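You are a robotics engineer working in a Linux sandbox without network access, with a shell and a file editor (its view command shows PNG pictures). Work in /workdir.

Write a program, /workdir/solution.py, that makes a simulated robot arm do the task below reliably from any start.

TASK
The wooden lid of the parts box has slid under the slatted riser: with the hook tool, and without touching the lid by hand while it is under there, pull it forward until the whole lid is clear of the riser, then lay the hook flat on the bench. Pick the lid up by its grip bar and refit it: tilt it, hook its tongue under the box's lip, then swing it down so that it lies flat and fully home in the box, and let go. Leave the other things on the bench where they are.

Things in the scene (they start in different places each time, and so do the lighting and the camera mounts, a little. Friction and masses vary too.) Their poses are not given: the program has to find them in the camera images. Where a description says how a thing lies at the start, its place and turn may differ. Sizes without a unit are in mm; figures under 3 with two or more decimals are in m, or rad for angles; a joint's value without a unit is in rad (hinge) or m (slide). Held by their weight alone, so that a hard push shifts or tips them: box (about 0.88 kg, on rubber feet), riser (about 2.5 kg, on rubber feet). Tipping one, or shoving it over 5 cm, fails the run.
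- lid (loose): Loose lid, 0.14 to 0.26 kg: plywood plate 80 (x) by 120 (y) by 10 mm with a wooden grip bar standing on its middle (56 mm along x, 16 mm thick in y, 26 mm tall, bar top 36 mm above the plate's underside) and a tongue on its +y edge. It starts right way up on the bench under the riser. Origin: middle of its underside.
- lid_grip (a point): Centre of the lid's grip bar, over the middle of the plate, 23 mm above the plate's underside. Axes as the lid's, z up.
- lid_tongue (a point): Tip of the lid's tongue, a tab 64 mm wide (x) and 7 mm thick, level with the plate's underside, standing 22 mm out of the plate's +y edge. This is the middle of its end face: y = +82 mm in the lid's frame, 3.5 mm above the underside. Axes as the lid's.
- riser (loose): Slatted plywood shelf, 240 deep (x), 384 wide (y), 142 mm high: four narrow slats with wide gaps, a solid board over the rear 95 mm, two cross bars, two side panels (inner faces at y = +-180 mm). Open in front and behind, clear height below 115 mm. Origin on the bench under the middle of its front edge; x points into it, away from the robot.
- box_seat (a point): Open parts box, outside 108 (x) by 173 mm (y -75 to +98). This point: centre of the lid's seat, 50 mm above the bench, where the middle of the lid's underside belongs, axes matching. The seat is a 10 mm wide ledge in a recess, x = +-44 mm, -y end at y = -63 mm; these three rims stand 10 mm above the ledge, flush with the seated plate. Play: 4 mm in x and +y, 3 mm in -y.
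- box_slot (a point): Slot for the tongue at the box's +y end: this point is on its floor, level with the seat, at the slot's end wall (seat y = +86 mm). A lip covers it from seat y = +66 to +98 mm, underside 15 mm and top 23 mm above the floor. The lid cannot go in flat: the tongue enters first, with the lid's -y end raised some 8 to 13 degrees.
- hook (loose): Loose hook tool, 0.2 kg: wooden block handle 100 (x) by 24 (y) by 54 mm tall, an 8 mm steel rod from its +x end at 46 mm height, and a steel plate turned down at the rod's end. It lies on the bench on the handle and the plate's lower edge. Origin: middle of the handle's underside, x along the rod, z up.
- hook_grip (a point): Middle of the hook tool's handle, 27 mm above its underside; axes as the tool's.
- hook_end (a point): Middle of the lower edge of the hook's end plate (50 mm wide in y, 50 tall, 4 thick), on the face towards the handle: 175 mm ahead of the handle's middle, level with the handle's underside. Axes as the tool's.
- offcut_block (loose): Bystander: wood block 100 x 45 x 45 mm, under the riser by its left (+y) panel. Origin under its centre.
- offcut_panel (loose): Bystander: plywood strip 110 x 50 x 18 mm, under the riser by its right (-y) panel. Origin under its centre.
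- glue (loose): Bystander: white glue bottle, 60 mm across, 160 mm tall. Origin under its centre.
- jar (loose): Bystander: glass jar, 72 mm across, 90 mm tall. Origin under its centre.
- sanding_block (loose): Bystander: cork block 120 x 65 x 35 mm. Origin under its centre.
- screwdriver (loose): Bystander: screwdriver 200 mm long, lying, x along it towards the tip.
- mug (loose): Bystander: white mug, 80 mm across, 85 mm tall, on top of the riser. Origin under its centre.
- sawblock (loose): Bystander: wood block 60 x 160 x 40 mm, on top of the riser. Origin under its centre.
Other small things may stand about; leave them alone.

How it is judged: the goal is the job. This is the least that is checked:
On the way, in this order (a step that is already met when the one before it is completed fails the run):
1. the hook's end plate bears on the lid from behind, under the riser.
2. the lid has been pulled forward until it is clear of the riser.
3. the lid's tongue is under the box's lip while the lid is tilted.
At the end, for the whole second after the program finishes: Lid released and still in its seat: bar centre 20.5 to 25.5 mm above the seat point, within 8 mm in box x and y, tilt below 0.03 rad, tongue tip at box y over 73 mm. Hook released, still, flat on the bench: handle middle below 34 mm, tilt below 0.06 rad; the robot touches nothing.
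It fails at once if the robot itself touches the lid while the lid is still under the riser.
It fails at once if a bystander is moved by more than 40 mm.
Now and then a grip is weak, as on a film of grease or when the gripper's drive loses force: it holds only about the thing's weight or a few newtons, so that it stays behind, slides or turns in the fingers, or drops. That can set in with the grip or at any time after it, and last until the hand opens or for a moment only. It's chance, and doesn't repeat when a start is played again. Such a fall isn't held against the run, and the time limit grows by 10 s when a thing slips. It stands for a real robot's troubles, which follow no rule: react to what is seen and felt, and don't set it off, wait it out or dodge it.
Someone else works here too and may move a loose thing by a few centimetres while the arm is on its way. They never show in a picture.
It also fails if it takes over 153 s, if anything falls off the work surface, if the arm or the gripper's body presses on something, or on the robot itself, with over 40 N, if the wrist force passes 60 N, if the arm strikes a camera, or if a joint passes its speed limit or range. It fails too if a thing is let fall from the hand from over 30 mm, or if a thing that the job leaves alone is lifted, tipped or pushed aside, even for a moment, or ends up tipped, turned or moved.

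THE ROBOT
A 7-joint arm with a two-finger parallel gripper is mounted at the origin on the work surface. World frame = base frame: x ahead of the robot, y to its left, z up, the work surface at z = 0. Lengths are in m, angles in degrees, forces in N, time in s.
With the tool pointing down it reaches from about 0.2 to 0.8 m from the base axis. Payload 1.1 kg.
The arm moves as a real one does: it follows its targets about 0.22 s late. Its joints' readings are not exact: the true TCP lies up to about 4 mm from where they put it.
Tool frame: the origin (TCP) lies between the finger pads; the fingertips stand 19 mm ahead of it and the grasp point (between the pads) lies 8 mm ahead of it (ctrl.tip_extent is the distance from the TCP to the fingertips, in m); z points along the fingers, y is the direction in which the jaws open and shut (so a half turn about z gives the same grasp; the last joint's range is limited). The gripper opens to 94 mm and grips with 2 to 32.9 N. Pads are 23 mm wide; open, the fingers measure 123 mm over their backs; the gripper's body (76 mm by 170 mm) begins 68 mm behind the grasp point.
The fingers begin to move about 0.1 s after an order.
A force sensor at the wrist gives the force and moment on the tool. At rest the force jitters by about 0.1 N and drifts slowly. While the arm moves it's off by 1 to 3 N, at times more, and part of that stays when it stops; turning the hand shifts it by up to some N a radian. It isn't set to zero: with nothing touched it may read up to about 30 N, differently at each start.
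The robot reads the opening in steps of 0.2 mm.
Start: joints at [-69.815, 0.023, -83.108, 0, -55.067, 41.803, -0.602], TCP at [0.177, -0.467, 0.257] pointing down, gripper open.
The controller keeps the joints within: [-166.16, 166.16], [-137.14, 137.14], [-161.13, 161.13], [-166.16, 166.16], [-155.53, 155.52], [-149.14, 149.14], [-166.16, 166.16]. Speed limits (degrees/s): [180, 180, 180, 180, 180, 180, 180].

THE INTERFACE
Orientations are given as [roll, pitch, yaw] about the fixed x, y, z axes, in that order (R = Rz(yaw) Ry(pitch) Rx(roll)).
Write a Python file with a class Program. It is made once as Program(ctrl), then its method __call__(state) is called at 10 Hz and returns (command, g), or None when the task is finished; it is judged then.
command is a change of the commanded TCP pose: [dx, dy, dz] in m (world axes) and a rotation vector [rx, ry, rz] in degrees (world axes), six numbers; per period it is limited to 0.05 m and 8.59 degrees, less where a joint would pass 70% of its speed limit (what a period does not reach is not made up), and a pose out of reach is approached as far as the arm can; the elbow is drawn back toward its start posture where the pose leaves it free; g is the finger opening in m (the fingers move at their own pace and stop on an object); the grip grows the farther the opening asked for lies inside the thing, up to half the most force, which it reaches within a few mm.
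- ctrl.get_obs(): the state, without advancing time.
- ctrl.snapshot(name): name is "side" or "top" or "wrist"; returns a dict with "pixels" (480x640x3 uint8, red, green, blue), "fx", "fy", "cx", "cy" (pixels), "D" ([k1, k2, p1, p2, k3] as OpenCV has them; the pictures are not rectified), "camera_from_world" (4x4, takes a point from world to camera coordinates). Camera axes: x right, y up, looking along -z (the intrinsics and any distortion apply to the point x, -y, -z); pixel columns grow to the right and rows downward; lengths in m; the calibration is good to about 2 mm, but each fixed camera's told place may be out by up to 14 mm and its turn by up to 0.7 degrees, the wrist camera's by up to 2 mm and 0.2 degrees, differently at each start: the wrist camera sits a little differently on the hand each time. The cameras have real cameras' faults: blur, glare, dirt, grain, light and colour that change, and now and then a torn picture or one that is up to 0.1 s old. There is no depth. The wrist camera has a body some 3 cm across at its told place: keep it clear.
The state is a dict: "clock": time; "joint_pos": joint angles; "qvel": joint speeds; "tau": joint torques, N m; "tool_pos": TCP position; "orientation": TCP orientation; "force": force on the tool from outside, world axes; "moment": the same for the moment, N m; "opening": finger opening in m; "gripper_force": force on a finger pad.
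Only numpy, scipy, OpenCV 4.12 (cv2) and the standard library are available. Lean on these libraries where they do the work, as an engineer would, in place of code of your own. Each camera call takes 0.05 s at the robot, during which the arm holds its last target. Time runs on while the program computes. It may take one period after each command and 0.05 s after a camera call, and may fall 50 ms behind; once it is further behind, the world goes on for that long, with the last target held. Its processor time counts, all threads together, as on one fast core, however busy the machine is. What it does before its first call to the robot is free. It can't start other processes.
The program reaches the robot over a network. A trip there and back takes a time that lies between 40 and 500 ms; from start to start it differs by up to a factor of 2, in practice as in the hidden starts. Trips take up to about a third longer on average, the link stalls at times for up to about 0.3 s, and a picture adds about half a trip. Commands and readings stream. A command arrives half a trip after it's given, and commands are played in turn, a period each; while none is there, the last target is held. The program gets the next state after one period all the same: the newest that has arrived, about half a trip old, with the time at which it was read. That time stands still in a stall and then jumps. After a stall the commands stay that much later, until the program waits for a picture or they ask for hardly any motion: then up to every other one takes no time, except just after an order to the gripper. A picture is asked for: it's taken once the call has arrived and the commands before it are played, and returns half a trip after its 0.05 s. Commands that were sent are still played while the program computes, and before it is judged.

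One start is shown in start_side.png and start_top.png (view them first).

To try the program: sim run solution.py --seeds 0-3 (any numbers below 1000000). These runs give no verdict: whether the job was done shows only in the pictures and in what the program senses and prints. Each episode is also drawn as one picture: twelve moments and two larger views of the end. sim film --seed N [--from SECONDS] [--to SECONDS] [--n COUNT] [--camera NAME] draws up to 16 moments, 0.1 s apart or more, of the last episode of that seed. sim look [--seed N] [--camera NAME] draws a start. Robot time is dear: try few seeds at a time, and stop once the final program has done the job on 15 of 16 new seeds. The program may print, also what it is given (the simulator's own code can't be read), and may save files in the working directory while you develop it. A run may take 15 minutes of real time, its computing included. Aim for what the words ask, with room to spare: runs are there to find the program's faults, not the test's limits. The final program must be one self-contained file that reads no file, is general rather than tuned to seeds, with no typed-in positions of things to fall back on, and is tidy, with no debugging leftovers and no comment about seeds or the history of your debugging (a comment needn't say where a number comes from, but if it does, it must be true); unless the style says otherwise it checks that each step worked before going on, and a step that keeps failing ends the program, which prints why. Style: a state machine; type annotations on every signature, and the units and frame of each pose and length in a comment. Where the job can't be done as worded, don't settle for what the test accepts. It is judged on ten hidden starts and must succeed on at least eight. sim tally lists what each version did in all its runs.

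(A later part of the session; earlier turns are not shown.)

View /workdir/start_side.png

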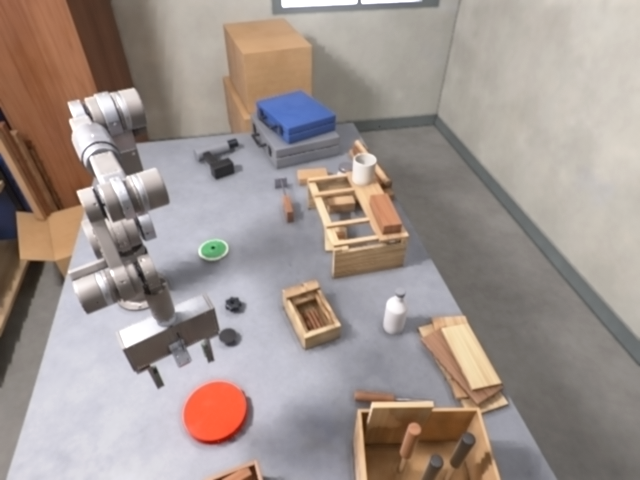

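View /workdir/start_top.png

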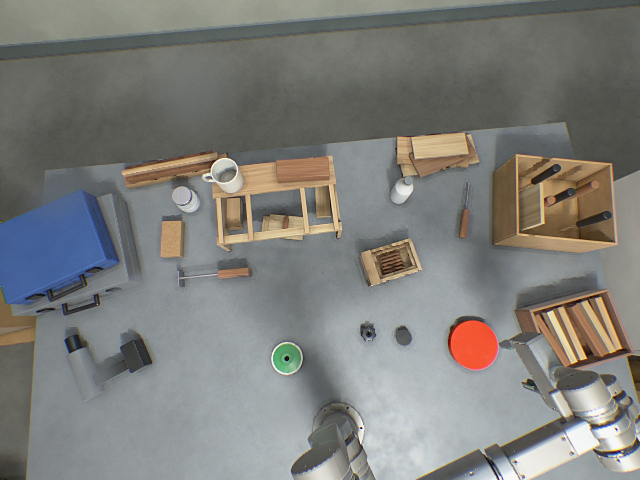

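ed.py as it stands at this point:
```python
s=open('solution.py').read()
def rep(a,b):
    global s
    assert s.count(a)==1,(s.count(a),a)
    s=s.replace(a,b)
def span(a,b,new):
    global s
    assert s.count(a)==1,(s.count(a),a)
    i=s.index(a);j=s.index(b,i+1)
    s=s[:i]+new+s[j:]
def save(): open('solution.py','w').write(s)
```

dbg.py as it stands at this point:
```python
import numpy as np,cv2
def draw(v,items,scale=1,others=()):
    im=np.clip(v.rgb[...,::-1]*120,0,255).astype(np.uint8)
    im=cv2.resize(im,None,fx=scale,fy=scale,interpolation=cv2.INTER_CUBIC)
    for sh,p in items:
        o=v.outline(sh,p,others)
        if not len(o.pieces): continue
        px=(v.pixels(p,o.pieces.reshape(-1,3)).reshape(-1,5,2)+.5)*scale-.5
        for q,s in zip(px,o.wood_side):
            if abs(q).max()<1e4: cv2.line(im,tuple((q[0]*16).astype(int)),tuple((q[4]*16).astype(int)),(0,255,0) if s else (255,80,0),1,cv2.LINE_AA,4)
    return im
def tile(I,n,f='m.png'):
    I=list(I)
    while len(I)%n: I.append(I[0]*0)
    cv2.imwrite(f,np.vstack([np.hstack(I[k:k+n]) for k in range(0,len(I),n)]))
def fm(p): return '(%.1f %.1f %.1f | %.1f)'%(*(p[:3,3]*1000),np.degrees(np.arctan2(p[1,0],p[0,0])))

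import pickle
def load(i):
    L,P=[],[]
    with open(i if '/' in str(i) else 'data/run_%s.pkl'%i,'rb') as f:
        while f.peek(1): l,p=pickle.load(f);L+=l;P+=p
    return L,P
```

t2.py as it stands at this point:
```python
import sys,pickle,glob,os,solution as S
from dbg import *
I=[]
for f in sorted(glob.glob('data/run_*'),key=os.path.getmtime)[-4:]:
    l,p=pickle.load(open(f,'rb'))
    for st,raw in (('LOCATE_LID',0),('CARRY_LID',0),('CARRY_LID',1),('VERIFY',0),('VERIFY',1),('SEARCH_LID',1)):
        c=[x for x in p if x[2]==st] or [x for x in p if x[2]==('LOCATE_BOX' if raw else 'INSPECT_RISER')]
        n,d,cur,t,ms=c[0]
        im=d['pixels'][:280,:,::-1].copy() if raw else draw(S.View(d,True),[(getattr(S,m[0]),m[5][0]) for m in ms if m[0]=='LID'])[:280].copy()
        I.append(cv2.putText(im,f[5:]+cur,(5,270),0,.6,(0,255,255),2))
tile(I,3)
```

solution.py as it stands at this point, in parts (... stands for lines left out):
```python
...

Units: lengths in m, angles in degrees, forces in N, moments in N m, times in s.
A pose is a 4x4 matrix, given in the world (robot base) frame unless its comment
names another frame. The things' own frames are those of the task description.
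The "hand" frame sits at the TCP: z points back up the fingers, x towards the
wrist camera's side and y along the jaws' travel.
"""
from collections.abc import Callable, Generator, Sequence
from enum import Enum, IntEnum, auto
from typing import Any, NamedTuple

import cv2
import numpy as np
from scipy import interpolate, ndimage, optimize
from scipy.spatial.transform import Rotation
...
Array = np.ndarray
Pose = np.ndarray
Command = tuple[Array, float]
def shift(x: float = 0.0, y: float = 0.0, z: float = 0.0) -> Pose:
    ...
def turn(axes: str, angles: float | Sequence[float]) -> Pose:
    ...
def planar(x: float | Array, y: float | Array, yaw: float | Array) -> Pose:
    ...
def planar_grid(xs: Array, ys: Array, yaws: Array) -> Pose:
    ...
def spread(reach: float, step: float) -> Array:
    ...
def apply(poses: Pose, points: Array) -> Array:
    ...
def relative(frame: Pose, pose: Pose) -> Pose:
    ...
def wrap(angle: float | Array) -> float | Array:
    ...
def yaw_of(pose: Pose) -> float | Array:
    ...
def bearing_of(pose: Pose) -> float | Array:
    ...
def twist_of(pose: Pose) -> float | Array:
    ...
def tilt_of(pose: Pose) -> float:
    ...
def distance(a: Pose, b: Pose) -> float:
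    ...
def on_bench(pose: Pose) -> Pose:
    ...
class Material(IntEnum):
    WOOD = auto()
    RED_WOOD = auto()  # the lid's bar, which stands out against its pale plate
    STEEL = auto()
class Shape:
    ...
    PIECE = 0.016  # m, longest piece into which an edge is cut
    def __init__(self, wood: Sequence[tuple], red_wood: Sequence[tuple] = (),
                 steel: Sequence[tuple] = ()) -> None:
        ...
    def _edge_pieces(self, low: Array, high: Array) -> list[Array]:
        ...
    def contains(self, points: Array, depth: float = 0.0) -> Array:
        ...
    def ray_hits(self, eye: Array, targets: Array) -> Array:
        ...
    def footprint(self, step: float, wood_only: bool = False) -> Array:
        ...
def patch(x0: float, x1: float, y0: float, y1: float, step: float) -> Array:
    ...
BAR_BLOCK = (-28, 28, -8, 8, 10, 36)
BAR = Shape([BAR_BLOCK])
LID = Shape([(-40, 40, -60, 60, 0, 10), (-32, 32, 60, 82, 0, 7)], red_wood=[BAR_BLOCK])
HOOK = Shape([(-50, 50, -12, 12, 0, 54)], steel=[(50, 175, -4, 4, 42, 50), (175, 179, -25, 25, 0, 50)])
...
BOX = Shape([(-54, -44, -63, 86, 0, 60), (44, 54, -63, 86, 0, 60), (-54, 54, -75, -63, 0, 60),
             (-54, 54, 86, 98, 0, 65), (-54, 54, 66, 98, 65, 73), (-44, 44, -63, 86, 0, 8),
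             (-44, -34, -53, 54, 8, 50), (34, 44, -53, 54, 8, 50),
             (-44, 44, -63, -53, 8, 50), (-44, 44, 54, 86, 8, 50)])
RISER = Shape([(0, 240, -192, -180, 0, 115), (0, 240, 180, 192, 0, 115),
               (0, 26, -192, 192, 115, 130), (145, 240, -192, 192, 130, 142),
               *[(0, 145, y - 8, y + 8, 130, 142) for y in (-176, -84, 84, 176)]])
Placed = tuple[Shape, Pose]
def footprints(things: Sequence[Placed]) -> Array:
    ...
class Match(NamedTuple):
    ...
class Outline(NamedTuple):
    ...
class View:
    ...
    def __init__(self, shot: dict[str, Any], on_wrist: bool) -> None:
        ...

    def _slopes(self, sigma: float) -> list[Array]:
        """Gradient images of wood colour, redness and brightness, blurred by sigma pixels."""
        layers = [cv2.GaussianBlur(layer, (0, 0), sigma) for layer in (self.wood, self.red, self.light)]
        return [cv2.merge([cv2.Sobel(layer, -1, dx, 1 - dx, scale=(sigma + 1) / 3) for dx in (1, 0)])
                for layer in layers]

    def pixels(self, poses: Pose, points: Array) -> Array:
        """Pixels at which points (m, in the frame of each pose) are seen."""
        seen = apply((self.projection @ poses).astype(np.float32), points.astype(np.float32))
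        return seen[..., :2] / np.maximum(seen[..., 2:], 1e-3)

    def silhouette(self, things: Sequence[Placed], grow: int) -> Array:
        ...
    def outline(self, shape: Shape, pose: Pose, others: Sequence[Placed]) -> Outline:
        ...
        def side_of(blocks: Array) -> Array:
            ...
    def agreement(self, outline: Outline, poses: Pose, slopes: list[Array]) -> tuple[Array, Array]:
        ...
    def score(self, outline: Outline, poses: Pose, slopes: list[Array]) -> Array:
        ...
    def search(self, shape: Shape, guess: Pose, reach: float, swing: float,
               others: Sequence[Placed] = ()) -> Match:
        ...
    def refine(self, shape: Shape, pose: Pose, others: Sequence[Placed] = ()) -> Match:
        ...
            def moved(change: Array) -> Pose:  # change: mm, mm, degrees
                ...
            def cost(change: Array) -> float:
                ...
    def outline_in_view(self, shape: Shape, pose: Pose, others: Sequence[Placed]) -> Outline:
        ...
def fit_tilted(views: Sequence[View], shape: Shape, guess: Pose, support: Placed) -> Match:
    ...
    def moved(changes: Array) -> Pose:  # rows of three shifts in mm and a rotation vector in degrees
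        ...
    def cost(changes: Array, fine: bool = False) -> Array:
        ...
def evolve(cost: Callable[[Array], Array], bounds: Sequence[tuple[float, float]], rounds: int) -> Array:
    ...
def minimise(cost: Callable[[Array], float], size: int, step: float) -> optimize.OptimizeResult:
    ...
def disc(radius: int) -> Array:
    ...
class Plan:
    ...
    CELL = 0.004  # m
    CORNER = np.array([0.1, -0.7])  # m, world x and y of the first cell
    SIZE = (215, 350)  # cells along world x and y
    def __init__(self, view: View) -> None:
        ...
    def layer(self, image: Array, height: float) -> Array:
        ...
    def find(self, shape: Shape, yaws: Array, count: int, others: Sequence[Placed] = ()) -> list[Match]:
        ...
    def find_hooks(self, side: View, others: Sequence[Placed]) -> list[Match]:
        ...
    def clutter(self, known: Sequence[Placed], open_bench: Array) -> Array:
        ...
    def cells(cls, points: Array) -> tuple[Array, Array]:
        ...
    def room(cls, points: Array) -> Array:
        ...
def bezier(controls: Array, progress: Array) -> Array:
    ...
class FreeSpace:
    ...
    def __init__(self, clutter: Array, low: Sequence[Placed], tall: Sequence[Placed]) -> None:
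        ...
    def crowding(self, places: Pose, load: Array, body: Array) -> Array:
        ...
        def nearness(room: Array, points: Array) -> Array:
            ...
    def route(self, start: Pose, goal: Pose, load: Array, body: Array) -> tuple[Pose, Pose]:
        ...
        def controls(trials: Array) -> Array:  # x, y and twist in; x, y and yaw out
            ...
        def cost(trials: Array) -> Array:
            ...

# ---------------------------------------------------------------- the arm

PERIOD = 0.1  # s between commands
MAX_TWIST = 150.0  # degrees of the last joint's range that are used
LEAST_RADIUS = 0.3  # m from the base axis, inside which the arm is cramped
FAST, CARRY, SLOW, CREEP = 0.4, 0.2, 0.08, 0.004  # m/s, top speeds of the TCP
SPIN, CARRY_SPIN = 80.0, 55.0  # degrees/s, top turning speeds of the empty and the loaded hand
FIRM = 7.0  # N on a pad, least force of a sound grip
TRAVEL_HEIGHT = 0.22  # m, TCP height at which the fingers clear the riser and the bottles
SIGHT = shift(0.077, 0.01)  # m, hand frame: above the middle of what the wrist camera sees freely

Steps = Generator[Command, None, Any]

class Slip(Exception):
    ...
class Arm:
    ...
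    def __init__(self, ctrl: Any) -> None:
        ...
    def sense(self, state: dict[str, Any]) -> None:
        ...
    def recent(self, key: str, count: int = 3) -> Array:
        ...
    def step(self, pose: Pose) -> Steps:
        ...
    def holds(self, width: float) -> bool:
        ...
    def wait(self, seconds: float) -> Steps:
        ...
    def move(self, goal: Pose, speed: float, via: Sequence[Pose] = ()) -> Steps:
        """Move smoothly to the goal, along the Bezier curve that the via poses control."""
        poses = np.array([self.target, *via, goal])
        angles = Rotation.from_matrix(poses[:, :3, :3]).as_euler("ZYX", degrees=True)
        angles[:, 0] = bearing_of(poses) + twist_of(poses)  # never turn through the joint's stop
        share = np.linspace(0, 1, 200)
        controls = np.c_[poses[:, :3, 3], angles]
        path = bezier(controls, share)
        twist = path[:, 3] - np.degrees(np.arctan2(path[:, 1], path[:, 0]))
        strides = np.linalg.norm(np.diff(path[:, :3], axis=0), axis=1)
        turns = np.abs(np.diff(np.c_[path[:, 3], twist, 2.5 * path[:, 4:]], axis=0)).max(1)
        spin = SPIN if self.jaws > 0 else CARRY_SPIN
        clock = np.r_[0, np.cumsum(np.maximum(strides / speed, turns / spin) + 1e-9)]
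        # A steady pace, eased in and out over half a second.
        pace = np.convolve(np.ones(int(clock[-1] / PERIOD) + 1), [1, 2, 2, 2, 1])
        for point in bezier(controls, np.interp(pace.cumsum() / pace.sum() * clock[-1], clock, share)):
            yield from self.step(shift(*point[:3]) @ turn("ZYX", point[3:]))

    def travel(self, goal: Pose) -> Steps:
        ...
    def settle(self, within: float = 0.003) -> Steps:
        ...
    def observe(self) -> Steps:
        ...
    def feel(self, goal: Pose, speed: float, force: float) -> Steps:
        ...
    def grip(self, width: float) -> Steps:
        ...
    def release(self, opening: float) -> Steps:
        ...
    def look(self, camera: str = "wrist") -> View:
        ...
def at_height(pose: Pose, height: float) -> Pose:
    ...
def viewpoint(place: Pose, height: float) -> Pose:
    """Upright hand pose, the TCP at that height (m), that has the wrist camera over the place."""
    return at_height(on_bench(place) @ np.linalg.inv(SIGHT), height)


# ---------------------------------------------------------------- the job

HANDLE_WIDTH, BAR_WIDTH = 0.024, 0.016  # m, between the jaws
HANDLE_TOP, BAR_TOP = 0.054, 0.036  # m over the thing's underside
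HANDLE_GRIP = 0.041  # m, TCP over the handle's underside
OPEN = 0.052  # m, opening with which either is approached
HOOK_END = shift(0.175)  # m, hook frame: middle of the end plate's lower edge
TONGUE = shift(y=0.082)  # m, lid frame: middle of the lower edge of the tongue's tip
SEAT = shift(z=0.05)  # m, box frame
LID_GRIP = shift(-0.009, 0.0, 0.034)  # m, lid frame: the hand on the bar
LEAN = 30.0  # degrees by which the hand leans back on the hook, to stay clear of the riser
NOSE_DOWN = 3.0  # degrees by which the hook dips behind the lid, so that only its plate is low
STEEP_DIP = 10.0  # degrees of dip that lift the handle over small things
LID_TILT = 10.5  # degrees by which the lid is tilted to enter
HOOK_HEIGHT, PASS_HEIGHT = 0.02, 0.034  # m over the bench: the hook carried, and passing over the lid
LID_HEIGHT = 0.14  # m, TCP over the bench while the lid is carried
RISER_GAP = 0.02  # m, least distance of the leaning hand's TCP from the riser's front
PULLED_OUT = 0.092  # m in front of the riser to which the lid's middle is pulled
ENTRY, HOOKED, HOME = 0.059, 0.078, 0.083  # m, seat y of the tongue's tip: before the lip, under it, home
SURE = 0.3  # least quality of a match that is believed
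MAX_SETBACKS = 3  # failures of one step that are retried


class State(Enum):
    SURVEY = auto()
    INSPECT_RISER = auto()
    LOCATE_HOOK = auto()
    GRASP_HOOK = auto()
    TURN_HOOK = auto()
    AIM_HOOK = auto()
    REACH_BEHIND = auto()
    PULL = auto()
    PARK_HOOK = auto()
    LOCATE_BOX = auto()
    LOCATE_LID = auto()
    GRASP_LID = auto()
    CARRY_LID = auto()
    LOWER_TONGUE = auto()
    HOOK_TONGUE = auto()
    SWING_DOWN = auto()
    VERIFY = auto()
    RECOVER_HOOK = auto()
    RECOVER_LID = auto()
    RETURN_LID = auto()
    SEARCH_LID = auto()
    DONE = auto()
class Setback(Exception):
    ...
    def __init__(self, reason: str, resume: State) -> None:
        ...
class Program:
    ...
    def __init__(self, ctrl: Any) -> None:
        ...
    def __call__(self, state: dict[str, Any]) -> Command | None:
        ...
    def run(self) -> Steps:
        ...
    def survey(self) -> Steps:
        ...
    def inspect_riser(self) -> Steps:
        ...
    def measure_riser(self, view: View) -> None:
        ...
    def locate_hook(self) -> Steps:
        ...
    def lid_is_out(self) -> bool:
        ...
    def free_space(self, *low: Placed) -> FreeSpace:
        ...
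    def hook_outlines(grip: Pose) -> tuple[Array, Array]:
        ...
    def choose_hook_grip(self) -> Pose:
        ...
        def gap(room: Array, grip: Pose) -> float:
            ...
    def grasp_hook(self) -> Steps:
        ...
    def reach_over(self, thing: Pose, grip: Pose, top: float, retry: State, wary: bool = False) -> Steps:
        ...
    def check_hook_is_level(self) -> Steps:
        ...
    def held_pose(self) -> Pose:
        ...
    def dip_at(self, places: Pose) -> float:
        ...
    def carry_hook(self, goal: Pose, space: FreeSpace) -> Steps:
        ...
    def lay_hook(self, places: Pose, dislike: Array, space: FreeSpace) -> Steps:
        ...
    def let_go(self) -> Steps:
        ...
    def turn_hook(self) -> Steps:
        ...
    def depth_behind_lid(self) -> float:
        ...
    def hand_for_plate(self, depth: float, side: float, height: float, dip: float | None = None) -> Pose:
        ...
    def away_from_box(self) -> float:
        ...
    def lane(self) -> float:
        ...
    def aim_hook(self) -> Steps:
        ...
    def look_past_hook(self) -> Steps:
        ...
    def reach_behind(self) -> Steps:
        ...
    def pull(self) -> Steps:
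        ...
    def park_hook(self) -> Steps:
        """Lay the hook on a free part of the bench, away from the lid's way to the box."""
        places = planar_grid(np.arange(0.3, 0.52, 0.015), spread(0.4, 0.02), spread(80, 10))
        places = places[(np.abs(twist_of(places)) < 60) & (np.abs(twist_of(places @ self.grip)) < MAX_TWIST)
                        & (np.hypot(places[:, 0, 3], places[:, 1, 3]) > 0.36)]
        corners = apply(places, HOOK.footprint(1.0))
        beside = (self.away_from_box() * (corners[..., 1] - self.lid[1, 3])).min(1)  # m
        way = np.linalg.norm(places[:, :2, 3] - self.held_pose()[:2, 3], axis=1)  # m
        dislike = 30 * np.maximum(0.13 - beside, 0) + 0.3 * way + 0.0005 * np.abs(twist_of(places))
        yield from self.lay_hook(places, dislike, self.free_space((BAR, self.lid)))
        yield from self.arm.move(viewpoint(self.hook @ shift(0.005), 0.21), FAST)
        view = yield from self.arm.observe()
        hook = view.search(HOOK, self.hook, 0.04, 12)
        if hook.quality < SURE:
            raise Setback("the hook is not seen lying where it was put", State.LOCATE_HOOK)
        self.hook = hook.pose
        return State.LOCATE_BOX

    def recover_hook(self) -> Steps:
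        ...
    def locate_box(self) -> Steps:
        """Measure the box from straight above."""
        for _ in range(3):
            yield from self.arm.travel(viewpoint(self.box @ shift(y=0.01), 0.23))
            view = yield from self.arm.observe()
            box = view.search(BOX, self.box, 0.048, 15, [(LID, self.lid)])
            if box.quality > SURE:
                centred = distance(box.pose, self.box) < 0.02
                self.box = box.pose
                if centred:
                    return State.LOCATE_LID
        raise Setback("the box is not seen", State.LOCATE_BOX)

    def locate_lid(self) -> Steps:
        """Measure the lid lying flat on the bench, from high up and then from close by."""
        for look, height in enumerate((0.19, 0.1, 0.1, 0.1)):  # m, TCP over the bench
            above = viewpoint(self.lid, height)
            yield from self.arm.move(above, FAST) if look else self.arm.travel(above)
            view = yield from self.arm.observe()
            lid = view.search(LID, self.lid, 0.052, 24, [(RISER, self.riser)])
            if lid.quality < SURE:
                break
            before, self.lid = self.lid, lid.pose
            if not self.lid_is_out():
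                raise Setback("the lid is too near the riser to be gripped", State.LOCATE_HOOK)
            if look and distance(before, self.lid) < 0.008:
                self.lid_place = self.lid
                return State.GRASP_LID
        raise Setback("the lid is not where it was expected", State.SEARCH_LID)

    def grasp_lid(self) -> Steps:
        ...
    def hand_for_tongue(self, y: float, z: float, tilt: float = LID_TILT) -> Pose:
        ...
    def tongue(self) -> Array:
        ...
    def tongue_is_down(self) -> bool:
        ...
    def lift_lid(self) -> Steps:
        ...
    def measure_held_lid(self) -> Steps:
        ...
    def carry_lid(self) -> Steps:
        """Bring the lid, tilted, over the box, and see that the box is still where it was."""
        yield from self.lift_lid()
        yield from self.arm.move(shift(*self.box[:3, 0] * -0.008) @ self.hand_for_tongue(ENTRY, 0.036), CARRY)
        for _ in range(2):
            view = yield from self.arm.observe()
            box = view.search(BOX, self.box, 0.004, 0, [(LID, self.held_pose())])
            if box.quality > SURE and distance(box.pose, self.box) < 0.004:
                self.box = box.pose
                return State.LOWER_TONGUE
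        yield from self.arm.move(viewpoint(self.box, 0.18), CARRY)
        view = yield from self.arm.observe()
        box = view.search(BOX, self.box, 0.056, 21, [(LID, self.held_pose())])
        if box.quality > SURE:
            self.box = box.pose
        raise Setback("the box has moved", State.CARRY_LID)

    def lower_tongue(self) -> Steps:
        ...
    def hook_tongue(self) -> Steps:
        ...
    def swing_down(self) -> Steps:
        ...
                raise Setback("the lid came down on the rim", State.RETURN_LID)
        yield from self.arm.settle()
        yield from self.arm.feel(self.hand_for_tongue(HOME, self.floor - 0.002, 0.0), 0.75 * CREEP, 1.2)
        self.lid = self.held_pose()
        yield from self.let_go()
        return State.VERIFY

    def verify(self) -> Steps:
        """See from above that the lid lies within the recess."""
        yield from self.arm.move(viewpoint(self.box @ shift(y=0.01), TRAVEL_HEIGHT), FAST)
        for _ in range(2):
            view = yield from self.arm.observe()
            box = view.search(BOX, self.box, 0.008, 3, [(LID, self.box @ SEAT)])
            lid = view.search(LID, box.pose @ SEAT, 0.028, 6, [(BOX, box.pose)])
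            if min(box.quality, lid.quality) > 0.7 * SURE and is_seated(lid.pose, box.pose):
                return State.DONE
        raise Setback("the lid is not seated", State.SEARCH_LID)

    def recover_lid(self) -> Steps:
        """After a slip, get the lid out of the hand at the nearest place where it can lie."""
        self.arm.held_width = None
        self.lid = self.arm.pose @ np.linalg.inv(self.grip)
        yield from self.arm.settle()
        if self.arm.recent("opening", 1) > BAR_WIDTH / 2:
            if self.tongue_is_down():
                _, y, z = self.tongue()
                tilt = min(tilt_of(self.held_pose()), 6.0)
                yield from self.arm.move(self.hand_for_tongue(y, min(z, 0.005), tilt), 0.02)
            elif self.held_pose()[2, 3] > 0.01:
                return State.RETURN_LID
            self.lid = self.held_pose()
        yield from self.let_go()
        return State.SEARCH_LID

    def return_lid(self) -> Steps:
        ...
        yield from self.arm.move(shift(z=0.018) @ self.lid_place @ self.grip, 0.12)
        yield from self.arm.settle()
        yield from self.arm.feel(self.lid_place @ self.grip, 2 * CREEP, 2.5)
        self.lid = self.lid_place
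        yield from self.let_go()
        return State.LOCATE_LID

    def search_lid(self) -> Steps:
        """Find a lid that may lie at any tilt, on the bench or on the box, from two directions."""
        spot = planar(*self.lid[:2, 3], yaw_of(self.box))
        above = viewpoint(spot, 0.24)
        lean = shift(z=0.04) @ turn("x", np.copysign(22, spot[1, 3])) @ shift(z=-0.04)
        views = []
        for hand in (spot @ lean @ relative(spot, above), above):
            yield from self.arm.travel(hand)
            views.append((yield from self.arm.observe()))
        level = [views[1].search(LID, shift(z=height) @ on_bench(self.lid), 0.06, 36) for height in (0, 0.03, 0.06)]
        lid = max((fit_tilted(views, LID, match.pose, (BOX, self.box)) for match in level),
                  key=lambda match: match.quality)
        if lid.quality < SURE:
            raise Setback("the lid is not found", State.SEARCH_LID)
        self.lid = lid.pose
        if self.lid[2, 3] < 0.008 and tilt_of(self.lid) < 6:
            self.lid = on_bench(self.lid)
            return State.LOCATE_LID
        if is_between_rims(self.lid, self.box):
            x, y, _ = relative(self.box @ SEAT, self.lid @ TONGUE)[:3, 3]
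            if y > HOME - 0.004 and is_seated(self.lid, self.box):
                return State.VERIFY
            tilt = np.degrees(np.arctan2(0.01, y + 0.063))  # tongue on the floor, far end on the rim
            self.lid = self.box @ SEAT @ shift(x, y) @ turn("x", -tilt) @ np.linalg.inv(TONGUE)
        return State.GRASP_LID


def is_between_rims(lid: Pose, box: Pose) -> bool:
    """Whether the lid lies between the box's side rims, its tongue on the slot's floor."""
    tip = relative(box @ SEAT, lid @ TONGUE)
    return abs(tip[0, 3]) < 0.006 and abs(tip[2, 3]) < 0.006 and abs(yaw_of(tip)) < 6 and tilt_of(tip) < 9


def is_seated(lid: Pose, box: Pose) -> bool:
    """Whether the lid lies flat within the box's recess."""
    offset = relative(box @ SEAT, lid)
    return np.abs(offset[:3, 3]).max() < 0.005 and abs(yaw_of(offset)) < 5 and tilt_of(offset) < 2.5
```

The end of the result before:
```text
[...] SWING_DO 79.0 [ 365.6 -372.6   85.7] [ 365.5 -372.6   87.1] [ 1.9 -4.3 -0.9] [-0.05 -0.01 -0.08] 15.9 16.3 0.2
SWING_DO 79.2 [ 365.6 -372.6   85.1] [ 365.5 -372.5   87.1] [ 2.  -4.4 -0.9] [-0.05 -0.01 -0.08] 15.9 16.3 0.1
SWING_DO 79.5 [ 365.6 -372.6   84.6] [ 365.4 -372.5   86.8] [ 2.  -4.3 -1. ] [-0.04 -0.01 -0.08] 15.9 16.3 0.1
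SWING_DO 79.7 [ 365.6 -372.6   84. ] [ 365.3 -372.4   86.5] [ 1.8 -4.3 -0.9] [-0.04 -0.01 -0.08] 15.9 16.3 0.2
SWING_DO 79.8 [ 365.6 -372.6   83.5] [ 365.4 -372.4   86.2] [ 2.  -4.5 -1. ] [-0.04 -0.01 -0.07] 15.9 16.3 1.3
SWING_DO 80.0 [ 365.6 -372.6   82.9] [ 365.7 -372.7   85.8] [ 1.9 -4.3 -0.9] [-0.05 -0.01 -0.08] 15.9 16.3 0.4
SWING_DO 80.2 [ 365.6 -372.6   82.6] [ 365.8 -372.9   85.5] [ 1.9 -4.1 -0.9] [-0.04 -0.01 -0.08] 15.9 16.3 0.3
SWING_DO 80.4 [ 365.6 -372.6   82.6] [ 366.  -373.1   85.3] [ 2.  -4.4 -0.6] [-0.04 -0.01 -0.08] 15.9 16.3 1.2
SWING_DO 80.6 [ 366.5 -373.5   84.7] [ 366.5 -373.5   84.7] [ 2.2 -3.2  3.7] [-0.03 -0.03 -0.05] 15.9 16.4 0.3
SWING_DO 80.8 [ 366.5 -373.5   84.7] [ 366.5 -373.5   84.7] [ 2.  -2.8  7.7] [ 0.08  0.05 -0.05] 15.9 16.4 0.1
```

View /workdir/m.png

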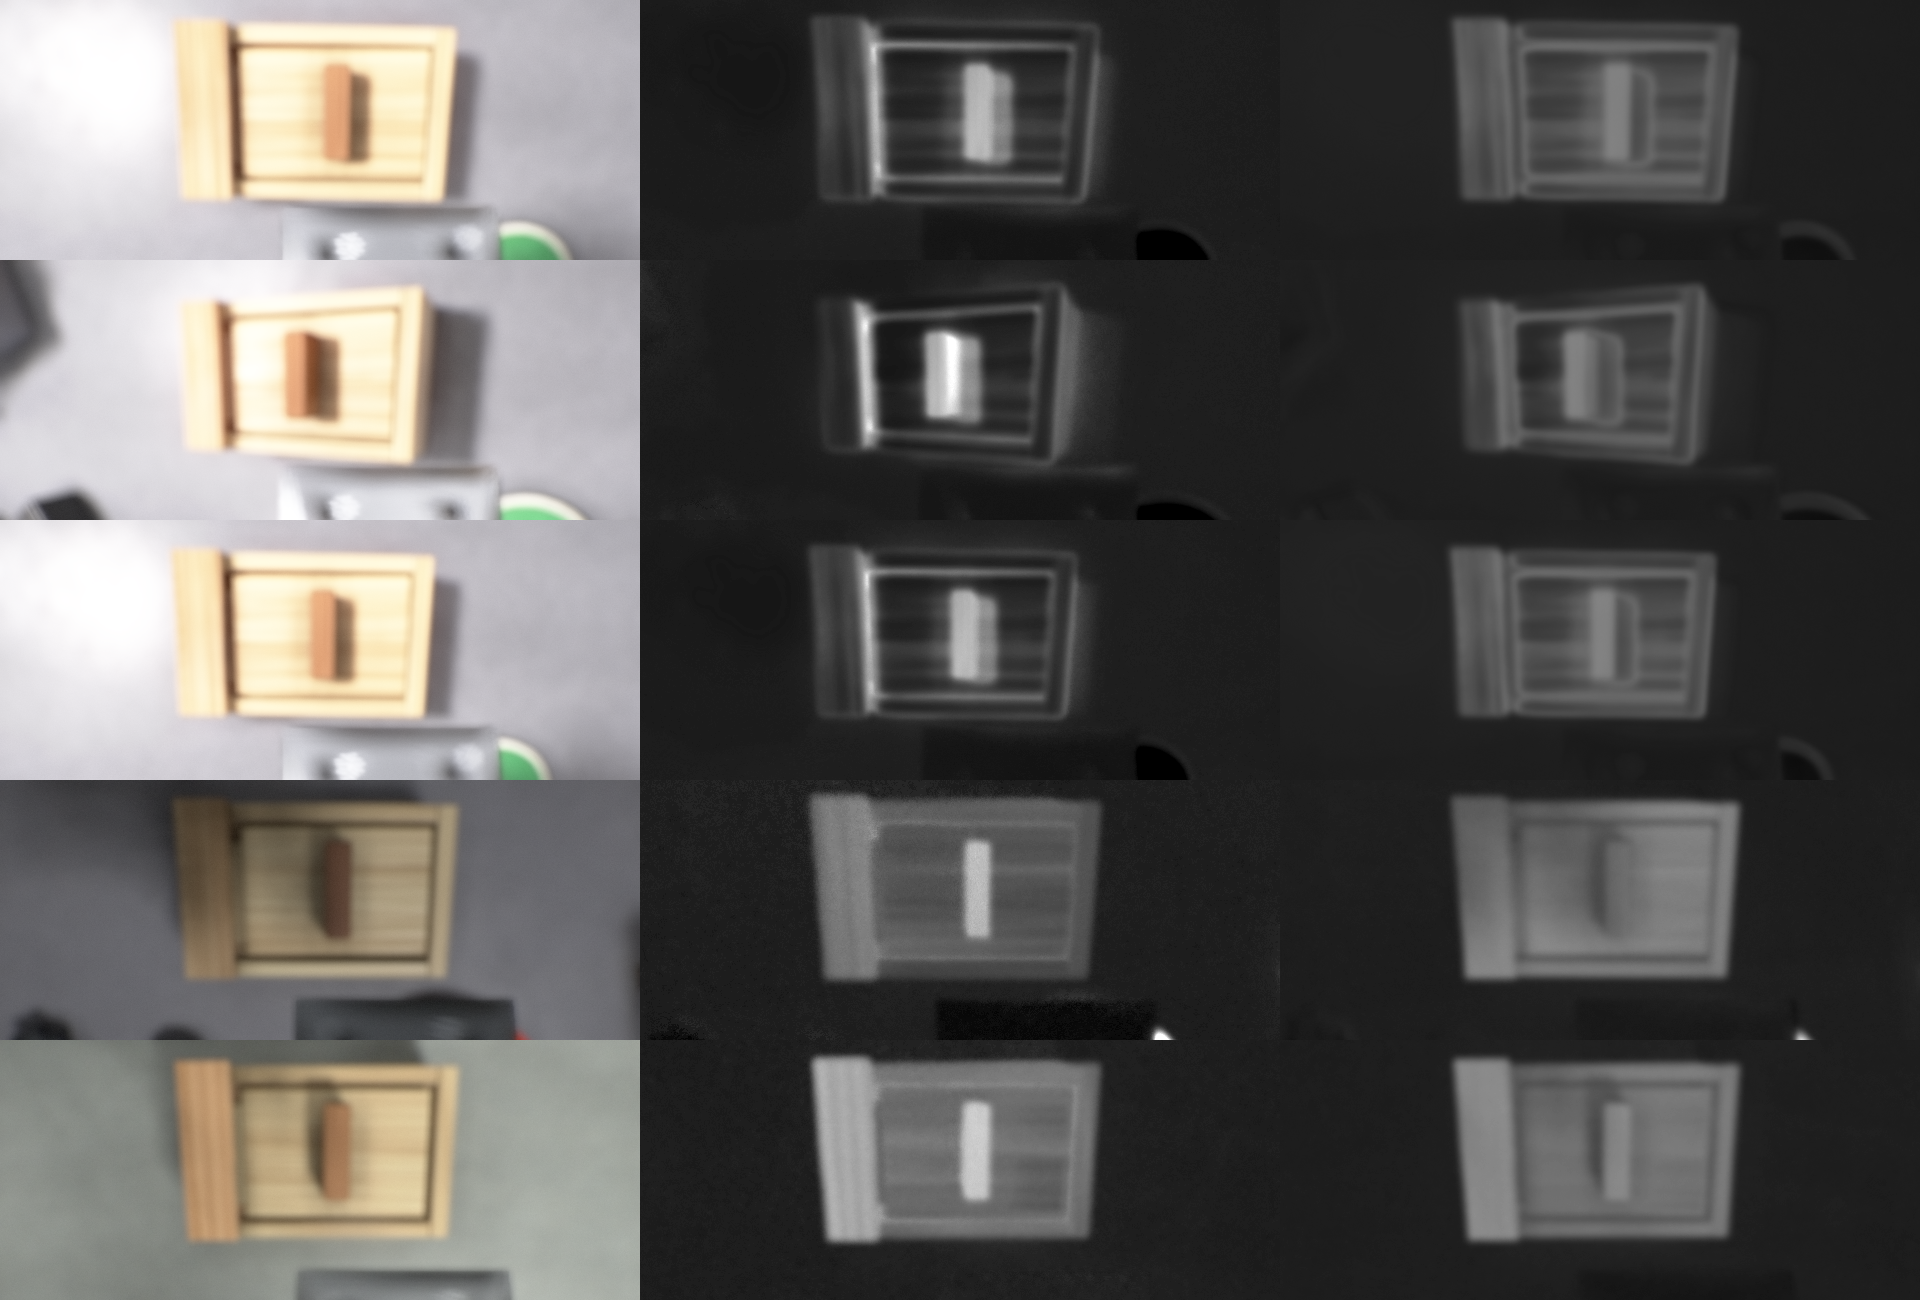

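```bash
cd /workdir; python3 - <<'E'
from ed import *
rep("    def pixels(self",'''    def against_wood(self) -> "View":
        """This view for finding the pale lid on the wooden box, where only brightness shows its outline."""
        view = copy.copy(self)
        view.coarse, view.fine = ([light, red, light] for _, red, light in (self.coarse, self.fine))
        return view

    def pixels(self''')
rep("from collections.abc","import copy\nfrom collections.abc")
rep("lid = view.search(LID, box.pose @ SEAT, 0.028, 6, [(BOX, box.pose)])","lid = view.against_wood().search(LID, box.pose @ SEAT, 0.008, 3, [(BOX, box.pose)])")
rep("min(box.quality, lid.quality) > 0.7 * SURE and is_seated","min(box.quality, lid.quality) > SURE and is_seated")
span("        views = []","        if lid.quality < SURE:\n            raise Setback(\"the lid is not found",'''        views = []
        for hand in (spot @ lean @ relative(spot, above), above):
            yield from self.arm.travel(hand)
            views.append((yield from self.arm.observe()))
        lid = self.match_fallen_lid(views)
''')
rep("    def search_lid(",'''    def match_fallen_lid(self, views: Sequence[View]) -> Match:
        """Best match of the lid near its last place, flat on the bench or else at any tilt."""
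        box, last = (BOX, self.box), on_bench(self.lid)
        flat = views[-1].search(LID, last, 0.068, 42, [box])
        overlap = BOX.contains(apply(relative(self.box, flat.pose), LID.footprint(0.01) + [0, 0, 0.004]), 0.002)
        if flat.quality > 1.25 * SURE and not overlap.any():
            return flat
        views = [view.against_wood() for view in views]
        level = [views[-1].search(LID, shift(z=height) @ last, 0.06, 30) for height in (0.025, 0.052, 0.068)]
        return max((fit_tilted(views, LID, match.pose, box) for match in level), key=lambda match: match.quality)

    def search_lid(''')
rep("                self.box = box.pose\n                return State.LOWER_TONGUE","                return State.LOWER_TONGUE")
rep("distance(box.pose, self.box) < 0.004","distance(box.pose, self.box) < 0.0035")
rep("        turns = np.abs(np.diff(np.c_[path[:, 3], twist, 2.5 * path[:, 4:]], axis=0)).max(1)","        twist *= 1 + np.abs(angles[:, 1]).min() / 45  # a leaning hand needs more of the last joint\n        turns = np.abs(np.diff(np.c_[path[:, 3], twist, 2.5 * path[:, 4:]], axis=0)).max(1)")
rep("80.0, 55.0","80.0, 70.0")
save()
E
cat > t3.py <<'E'
import sys,glob,time,solution as S
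from dbg import *
from scipy.spatial.transform import Rotation as R
for f in sorted(glob.glob('data/run_*')):
    l,p=load(f)
    for i,(n,d,cur,t,ms) in enumerate(p):
        if cur in('VERIFY','LOCATE_BOX') and ms:
            v=S.View(d,True);b=ms[0][5][0]
            o=[v.against_wood().search(S.LID,b@S.SEAT@S.shift(y=y),r,3,[(S.BOX,b)]) for r,y in((.008,0),(.028,0),(.008,.022))]
            print(f[9:-4],cur,*['%s %.2f'%(fm(S.relative(b@S.SEAT,k.pose)),k.quality) for k in o])
        if cur=='SEARCH_LID' and ms:
            P=S.Program.__new__(S.Program);P.box=b;P.lid=ms[0][1];t=time.process_time()
            k=P.match_fallen_lid([S.View(p[j][1],True) for j in(i-1,i)])
            print('   search',fm(S.relative(b@S.SEAT,k.pose)),R.from_matrix(k.pose[:3,:3]).as_euler('ZYX',degrees=True).round(1),k.quality,time.process_time()-t)
E
OMP_NUM_THREADS=1 python3 t3.py
```

```text
33291 LOCATE_BOX (-0.5 1.2 0.0 | -0.1) 0.21 (15.4 -17.0 0.0 | -0.1) 0.29 (-0.6 21.6 0.0 | 0.0) 0.35
33291 VERIFY (0.2 -1.7 0.0 | 0.1) 0.63 (0.2 -1.7 0.0 | 0.1) 0.63 (-0.2 20.6 0.0 | 0.0) 0.17
46959 LOCATE_BOX (-0.0 -17.6 0.0 | -0.2) 0.20 (-16.9 -17.1 0.0 | 0.6) 0.27 (1.9 22.1 0.0 | -2.8) 0.17
46959 VERIFY (0.2 0.2 0.0 | 0.1) 0.59 (0.2 0.2 0.0 | 0.1) 0.59 (0.3 22.9 0.0 | -0.7) 0.20
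57697 LOCATE_BOX (0.3 2.2 0.0 | 0.3) 0.24 (0.3 23.3 0.0 | 0.2) 0.31 (0.3 23.2 0.0 | 0.1) 0.31
57697 VERIFY (0.2 1.7 0.0 | -0.0) 0.62 (0.2 1.7 0.0 | -0.0) 0.62 (0.1 24.4 0.0 | 0.0) 0.17
5825 LOCATE_BOX (14.4 4.0 0.0 | -0.4) 0.22 (-16.6 -17.8 0.0 | 0.1) 0.29 (-18.0 23.2 0.0 | 7.2) 0.09
5825 VERIFY (0.5 0.3 0.0 | -0.0) 0.59 (0.5 0.3 0.0 | -0.0) 0.59 (0.6 22.7 0.0 | 0.1) 0.17
60844 LOCATE_BOX (0.1 1.8 0.0 | -0.2) 0.23 (-24.5 -17.8 0.0 | 1.1) 0.25 (-0.0 23.5 0.0 | -0.0) 0.27
60844 VERIFY (0.4 -2.6 0.0 | 0.4) 0.55 (0.4 -2.6 0.0 | 0.4) 0.55 (0.6 21.9 0.0 | 0.2) 0.22
75901 LOCATE_BOX (0.1 3.2 0.0 | 0.1) 0.24 (-15.8 -17.9 0.0 | 1.1) 0.30 (0.2 22.8 0.0 | 0.1) 0.30
75901 VERIFY (0.5 0.8 0.0 | -0.1) 0.61 (0.5 0.8 0.0 | -0.1) 0.61 (0.7 23.5 0.0 | -0.3) 0.21
81442 LOCATE_BOX (-0.0 -17.7 0.0 | -0.3) 0.28 (-15.8 -17.6 0.0 | -0.1) 0.31 (0.2 25.1 0.0 | -0.7) 0.22
81442 VERIFY (0.3 -0.0 0.0 | 0.3) 0.52 (0.3 -0.0 0.0 | 0.3) 0.52 (0.4 25.7 0.0 | 0.1) 0.17
81442 VERIFY (0.3 -0.1 0.0 | 0.4) 0.53 (0.3 -0.1 0.0 | 0.4) 0.53 (0.4 25.7 0.0 | 0.1) 0.17
   search (0.2 2.8 0.9 | 0.4) [-11.5   0.1   3.6] 0.42271247615205454 1.715303022
```

```bash
cd /workdir; python3 - <<'E'
from ed import *
span("    def verify(","    def recover_lid",'''    def shows_lid_seated(self, view: View) -> bool:
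        """Whether the view from above shows the lid within the recess, and so off all the rims."""
        box = view.search(BOX, self.box, 0.008, 3, [(LID, self.box @ SEAT)])
        lid = view.against_wood().search(LID, box.pose @ SEAT, 0.028, 3, [(BOX, box.pose)])
        x, y, _ = relative(box.pose, lid.pose)[:3, 3]
        return box.quality > SURE and lid.quality > 1.25 * SURE and abs(x) < 0.0045 and -0.0032 < y < 0.005

    def verify(self) -> Steps:
        """See from above that the lid is seated."""
        yield from self.arm.move(viewpoint(self.box @ shift(y=0.01), TRAVEL_HEIGHT), FAST)
        for _ in range(2):
            if self.shows_lid_seated((yield from self.arm.observe())):
                return State.DONE
        raise Setback("the lid is not seated", State.SEARCH_LID)

''')
rep("        lid = self.match_fallen_lid(views)\n","        if distance(spot, self.box) < 0.04 and self.shows_lid_seated(views[-1]):\n            return State.DONE\n        lid = self.match_fallen_lid(views)\n")
rep('''            if y > HOME - 0.004 and is_seated(self.lid, self.box):
                return State.VERIFY
''','')
import ed
ed.s=ed.s[:ed.s.index("\n\ndef is_seated")]
save()
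E
cat > fault.py <<'E'

_P2=Program
class Program(_P2):
    f=None;n0=0;last=''
    def __call__(s,st):
        f=s.f
        if f and f['mask']:
            st=dict(st)
            if st['opening']>f['w']-.003 and s.arm.jaws==0: st['opening']=f['w'];st['gripper_force']=16.
        c=super().__call__(st)
        if c is None: return c
        s.n0=s.n0+1 if s.cur==s.last else 0; s.last=s.cur
        if not f and FAULTS and s.cur==FAULTS[0][0] and s.n0>=FAULTS[0][1] and c[1]==0:
            k=FAULTS.pop(0);f=s.f=dict(kind=k[2],mask=k[3],n=0,w=s.arm.held_width or (.024 if s.held is HOOK else .016));print('   INJECT',k,s.t)
        if f:
            f['n']+=1
            if c[1]>0: s.f=None
            elif f['kind']=='weak': c=(c[0],f['w']-.00005)
            elif f['n']<=f['kind']: c=(c[0],f['w']+.002)
        return c
E
cat > gof.sh <<'E'
(cat solution.py devtail.py; echo "FAULTS=$2"; cat fault.py) > devf.py; sim run devf.py --seeds $1
E
bash gof.sh 40 "[('AIM_HOOK',12,4,True),('CARRY_LID',27,4,True)]"; bash gof.sh 41 "[('PULL',10,'weak',False),('LOWER_TONGUE',1,4,True)]"
```

```text
seed 40: stopped at 153.01 s: out of time (153.01 s, 5.83 s of it while the program computed)
  peaks (forces smoothed over 0.04 s; joint_speed as a share of its limit): {'wrist_N': 31.43, 'joint_speed': 0.44}
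  printed:
    0.0 SURVEY
       hooks (459.7 232.6 0.0|18.0)1.11 (160.9 -700.5 0.0|22.0)0.73
    0.0 INSPECT_RISER
    id 57514
       #2 RISER (615.2 -28.9 0.0|-1.8) d (18.6 9.4 0.0|0.1) q0.44 v2.02
       #2 LID (674.0 -14.4 0.0|-6.9) d (-1.7 9.0 0.0|-5.1) q0.51 v0.61
    5.8 LOCATE_HOOK
       #3 HOOK (475.7 243.4 0.0|18.5) d (-2.2 2.8 0.0|0.5) q0.56 v1.18
    9.7 GRASP_HOOK
       #4 HOOK (476.6 243.6 0.0|19.5) d (1.0 -0.1 0.0|1.0) q0.56 v0.19
    20.2 AIM_HOOK
       INJECT ('AIM_HOOK', 12, 4, True) 21.4333
       feel True [0.5928 0.0347 0.0209]
    AIM_HOOK failed: the hook has shifted in the fingers
    24.6 RECOVER_HOOK
       feel True [0.5998 0.0353 0.0207]
    28.9 INSPECT_RISER
       #6 RISER (613.9 -28.6 0.0|-2.0) d (-1.4 0.3 0.0|-0.2) q0.42 v2.10
       #6 LID (675.1 -15.3 0.0|-5.8) d (0.8 7.2 0.0|-3.8) q0.47 v0.69
    31.7 LOCATE_HOOK
       #7 HOOK (418.2 39.3 0.0|-1.0) d (0.4 -0.8 0.0|0.8) q0.53 v1.01
    35.6 GRASP_HOOK
       #8 HOOK (419.4 40.0 0.0|-2.2) d (1.1 0.7 0.0|-1.2) q0.56 v0.19
    46.2 AIM_HOOK
       #10 LID (675.8 -13.6 0.0|-5.8) d (0.5 1.8 0.0|-0.0) q0.45 v0.48
    51.2 REACH_BEHIND
    56.4 PULL
       #11 LID (530.3 -10.9 0.0|-2.0) d (7.8 -0.6 0.0|0.0) q0.51 v0.75
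    61.4 PARK_HOOK
       #12 HOOK (405.5 162.1 0.0|31.0) d (1.4 1.6 0.0|1.0) q0.59 v0.32
    69.1 LOCATE_BOX
       #13 BOX (500.9 -274.4 0.0|-6.7) d (-1.5 -1.3 0.0|-0.5) q0.60 v1.46
    72.5 LOCATE_LID
       #14 LID (526.1 -11.0 0.0|-1.9) d (-4.2 -0.3 0.0|0.1) q0.56 v0.70
       #15 LID (526.2 -11.1 0.0|-2.0) d (0.1 -0.1 0.0|-0.1) q0.52 v0.70
    78.7 GRASP_LID
       #16 LID (526.6 -11.3 24.8|-1.4) d (0.6 0.5 0.0|0.7) q0.49 v0.35
    85.7 CARRY_LID
       INJECT ('CARRY_LID', 27, 4, True) 89.25
       #17 BOX (502.1 -275.4 0.0|-6.0) d (1.3 -0.8 0.0|0.7) q0.55 v0.59
    90.4 LOWER_TONGUE
    LOWER_TONGUE failed: the jaws lost their hold
    90.4 RECOVER_LID
    93.7 SEARCH_LID
       #19 BOX (501.4 -275.1 0.0|-6.8) d (0.5 -0.6 0.0|-0.1) q0.52 v1.10
       #19 LID (492.6 -281.2 50.0|-6.0) d (-8.0 -7.0 0.0|0.8) q0.55 v0.67
       #19 LID (500.5 -280.6 0.0|-6.5) d (8.3 15.6 0.0|0.2) q0.50 v0.32
       #19 LID (495.9 -281.6 25.0|-6.8) d (3.8 14.1 0.0|-0.1) q0.35 v0.77
       #19 LID (492.5 -281.1 52.0|-6.0) d (0.4 14.3 0.0|0.7) q0.51 v0.77
       #19 LID (491.7 -280.5 68.0|-6.1) d (-0.5 14.8 0.0|0.6) q0.55 v0.77
       tilted (494.3 -288.4 44.9|-5.7) [ -4.  -15.2] 0.31
       tilted (492.3 -279.6 65.1|-5.7) [-1.2  5.6] 0.58
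       tilted (492.2 -279.6 65.4|-5.7) [-1.1  5.6] 0.58
    98.5 GRASP_LID
       feel False [ 0.6663 -0.2971  0.0686]
    110.5 RETURN_LID
       feel False [-0.0126  0.3462 -0.05  ]
    120.1 LOCATE_LID
       #20 LID (525.9 -10.7 0.0|-2.0) d (-0.3 0.3 0.0|0.0) q0.57 v0.70
       #21 LID (526.1 -10.9 0.0|-2.1) d (0.2 -0.2 0.0|-0.1) q0.52 v0.70
    124.9 GRASP_LID
       #22 LID (526.5 -10.1 24.9|-1.7) d (0.5 0.5 0.0|0.4) q0.48 v0.35
    132.1 CARRY_LID
       #23 BOX (501.4 -274.7 0.0|-6.5) d (0.5 -0.3 0.0|0.2) q0.57 v0.58
    136.9 LOWER_TONGUE
       feel True [0.     0.0589 0.0003]
    142.9 HOOK_TONGUE
       feel False [0.     0.078  0.0023]
    147.8 SWING_DOWN
seed 40 drawn, picture: /workdir/pics/film_18_40.png
1 run
seed 41: ran (108.9 s, 4.35 s of it while the program computed)
  peaks (forces smoothed over 0.04 s; joint_speed as a share of its limit): {'wrist_N': 34.18, 'joint_speed': 0.41}; upsets: ['hook was moved 15 mm at 8.0 s']
  printed:
    0.0 SURVEY
       hooks (471.2 322.8 0.0|-8.1)1.07 (580.1 -453.6 0.0|9.9)0.69
    0.0 INSPECT_RISER
    id 13956
       #2 RISER (602.6 19.6 0.0|0.8) d (8.2 -9.3 0.0|-0.3) q0.46 v2.16
       #2 LID (663.9 10.7 0.0|3.5) d (1.2 -5.7 0.0|2.8) q0.57 v0.67
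    5.7 LOCATE_HOOK
       #3 HOOK (481.2 298.5 0.0|-8.6) d (3.8 -14.8 0.0|-0.5) q0.60 v1.06
    8.8 GRASP_HOOK
       #4 HOOK (483.3 297.8 0.0|-10.1) d (2.2 -0.4 0.0|-1.5) q0.61 v0.19
    18.6 AIM_HOOK
       #6 LID (665.1 12.3 0.0|2.8) d (1.4 1.6 0.0|-0.8) q0.55 v0.48
    25.2 REACH_BEHIND
    30.1 PULL
       INJECT ('PULL', 10, 'weak', False) 31.1167
       #7 LID (513.4 10.0 0.0|-0.0) d (2.7 1.4 0.0|-0.8) q0.53 v0.61
    35.0 PARK_HOOK
       #8 HOOK (390.5 179.4 0.0|30.5) d (0.1 -0.8 0.0|0.5) q0.64 v0.32
    42.3 LOCATE_BOX
       #9 BOX (442.5 -341.9 0.0|10.9) d (3.6 -0.1 0.0|-0.2) q0.62 v1.46
    45.8 LOCATE_LID
       #10 LID (512.4 9.4 0.0|1.7) d (-1.0 -0.6 0.0|1.7) q0.61 v0.70
       #11 LID (512.7 9.4 0.0|1.7) d (0.3 0.0 0.0|-0.0) q0.56 v0.70
    51.4 GRASP_LID
       #12 LID (512.6 10.1 24.9|1.6) d (-0.1 0.3 0.0|-0.1) q0.40 v0.35
    58.0 CARRY_LID
       #13 BOX (441.9 -341.2 0.0|11.0) d (-0.4 0.7 0.0|0.1) q0.56 v0.58
    63.0 LOWER_TONGUE
       INJECT ('LOWER_TONGUE', 1, 4, True) 63.7583
    LOWER_TONGUE failed: the jaws lost their hold
    64.8 RECOVER_LID
    68.2 SEARCH_LID
       #15 BOX (443.4 -341.1 0.0|11.0) d (1.1 0.6 0.0|0.0) q0.56 v1.10
       #15 LID (443.9 -358.0 50.0|10.3) d (-2.7 -16.7 0.0|-0.7) q0.67 v0.77
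       #15 LID (446.3 -355.8 0.0|10.3) d (4.4 10.8 0.0|-0.4) q0.66 v0.27
       #15 LID (445.2 -355.7 25.0|11.3) d (3.3 11.1 0.0|0.6) q0.53 v0.77
       #15 LID (443.9 -358.1 52.0|10.2) d (1.6 9.0 0.0|-0.4) q0.67 v0.77
       #15 LID (443.3 -358.2 68.0|10.4) d (1.0 9.0 0.0|-0.2) q0.50 v0.77
       tilted (445.9 -366.2 49.3|10.9) [ -2.9 -15.6] 0.49
       tilted (444.6 -360.4 56.7|10.4) [-2.5 -4.6] 0.58
       tilted (444.6 -360.4 56.7|10.4) [-2.5 -4.6] 0.58
    72.8 GRASP_LID
       feel False [ 0.6174 -0.327   0.0565]
    83.8 CARRY_LID
       #16 BOX (441.8 -341.2 0.0|11.1) d (-0.5 0.8 0.0|0.1) q0.58 v0.58
    87.6 LOWER_TONGUE
       feel True [ 0.0001  0.0589 -0.0012]
    93.1 HOOK_TONGUE
       feel False [0.     0.078  0.0008]
    98.1 SWING_DOWN
       feel True [0.     0.0829 0.0003]
    105.2 VERIFY
       #17 BOX (441.7 -340.7 0.0|11.0) d (-0.5 1.3 0.0|0.0) q0.60 v1.10
       #17 LID (441.9 -342.4 50.0|11.2) d (-0.2 -1.7 0.0|0.2) q0.68 v0.64
    Done: the lid is seated and the hook lies on the bench.
    qmax [ 70.  38. 141.  33.  65.  48.  74.]
seed 41 drawn, picture: /workdir/pics/film_19_41.png
1 run
```

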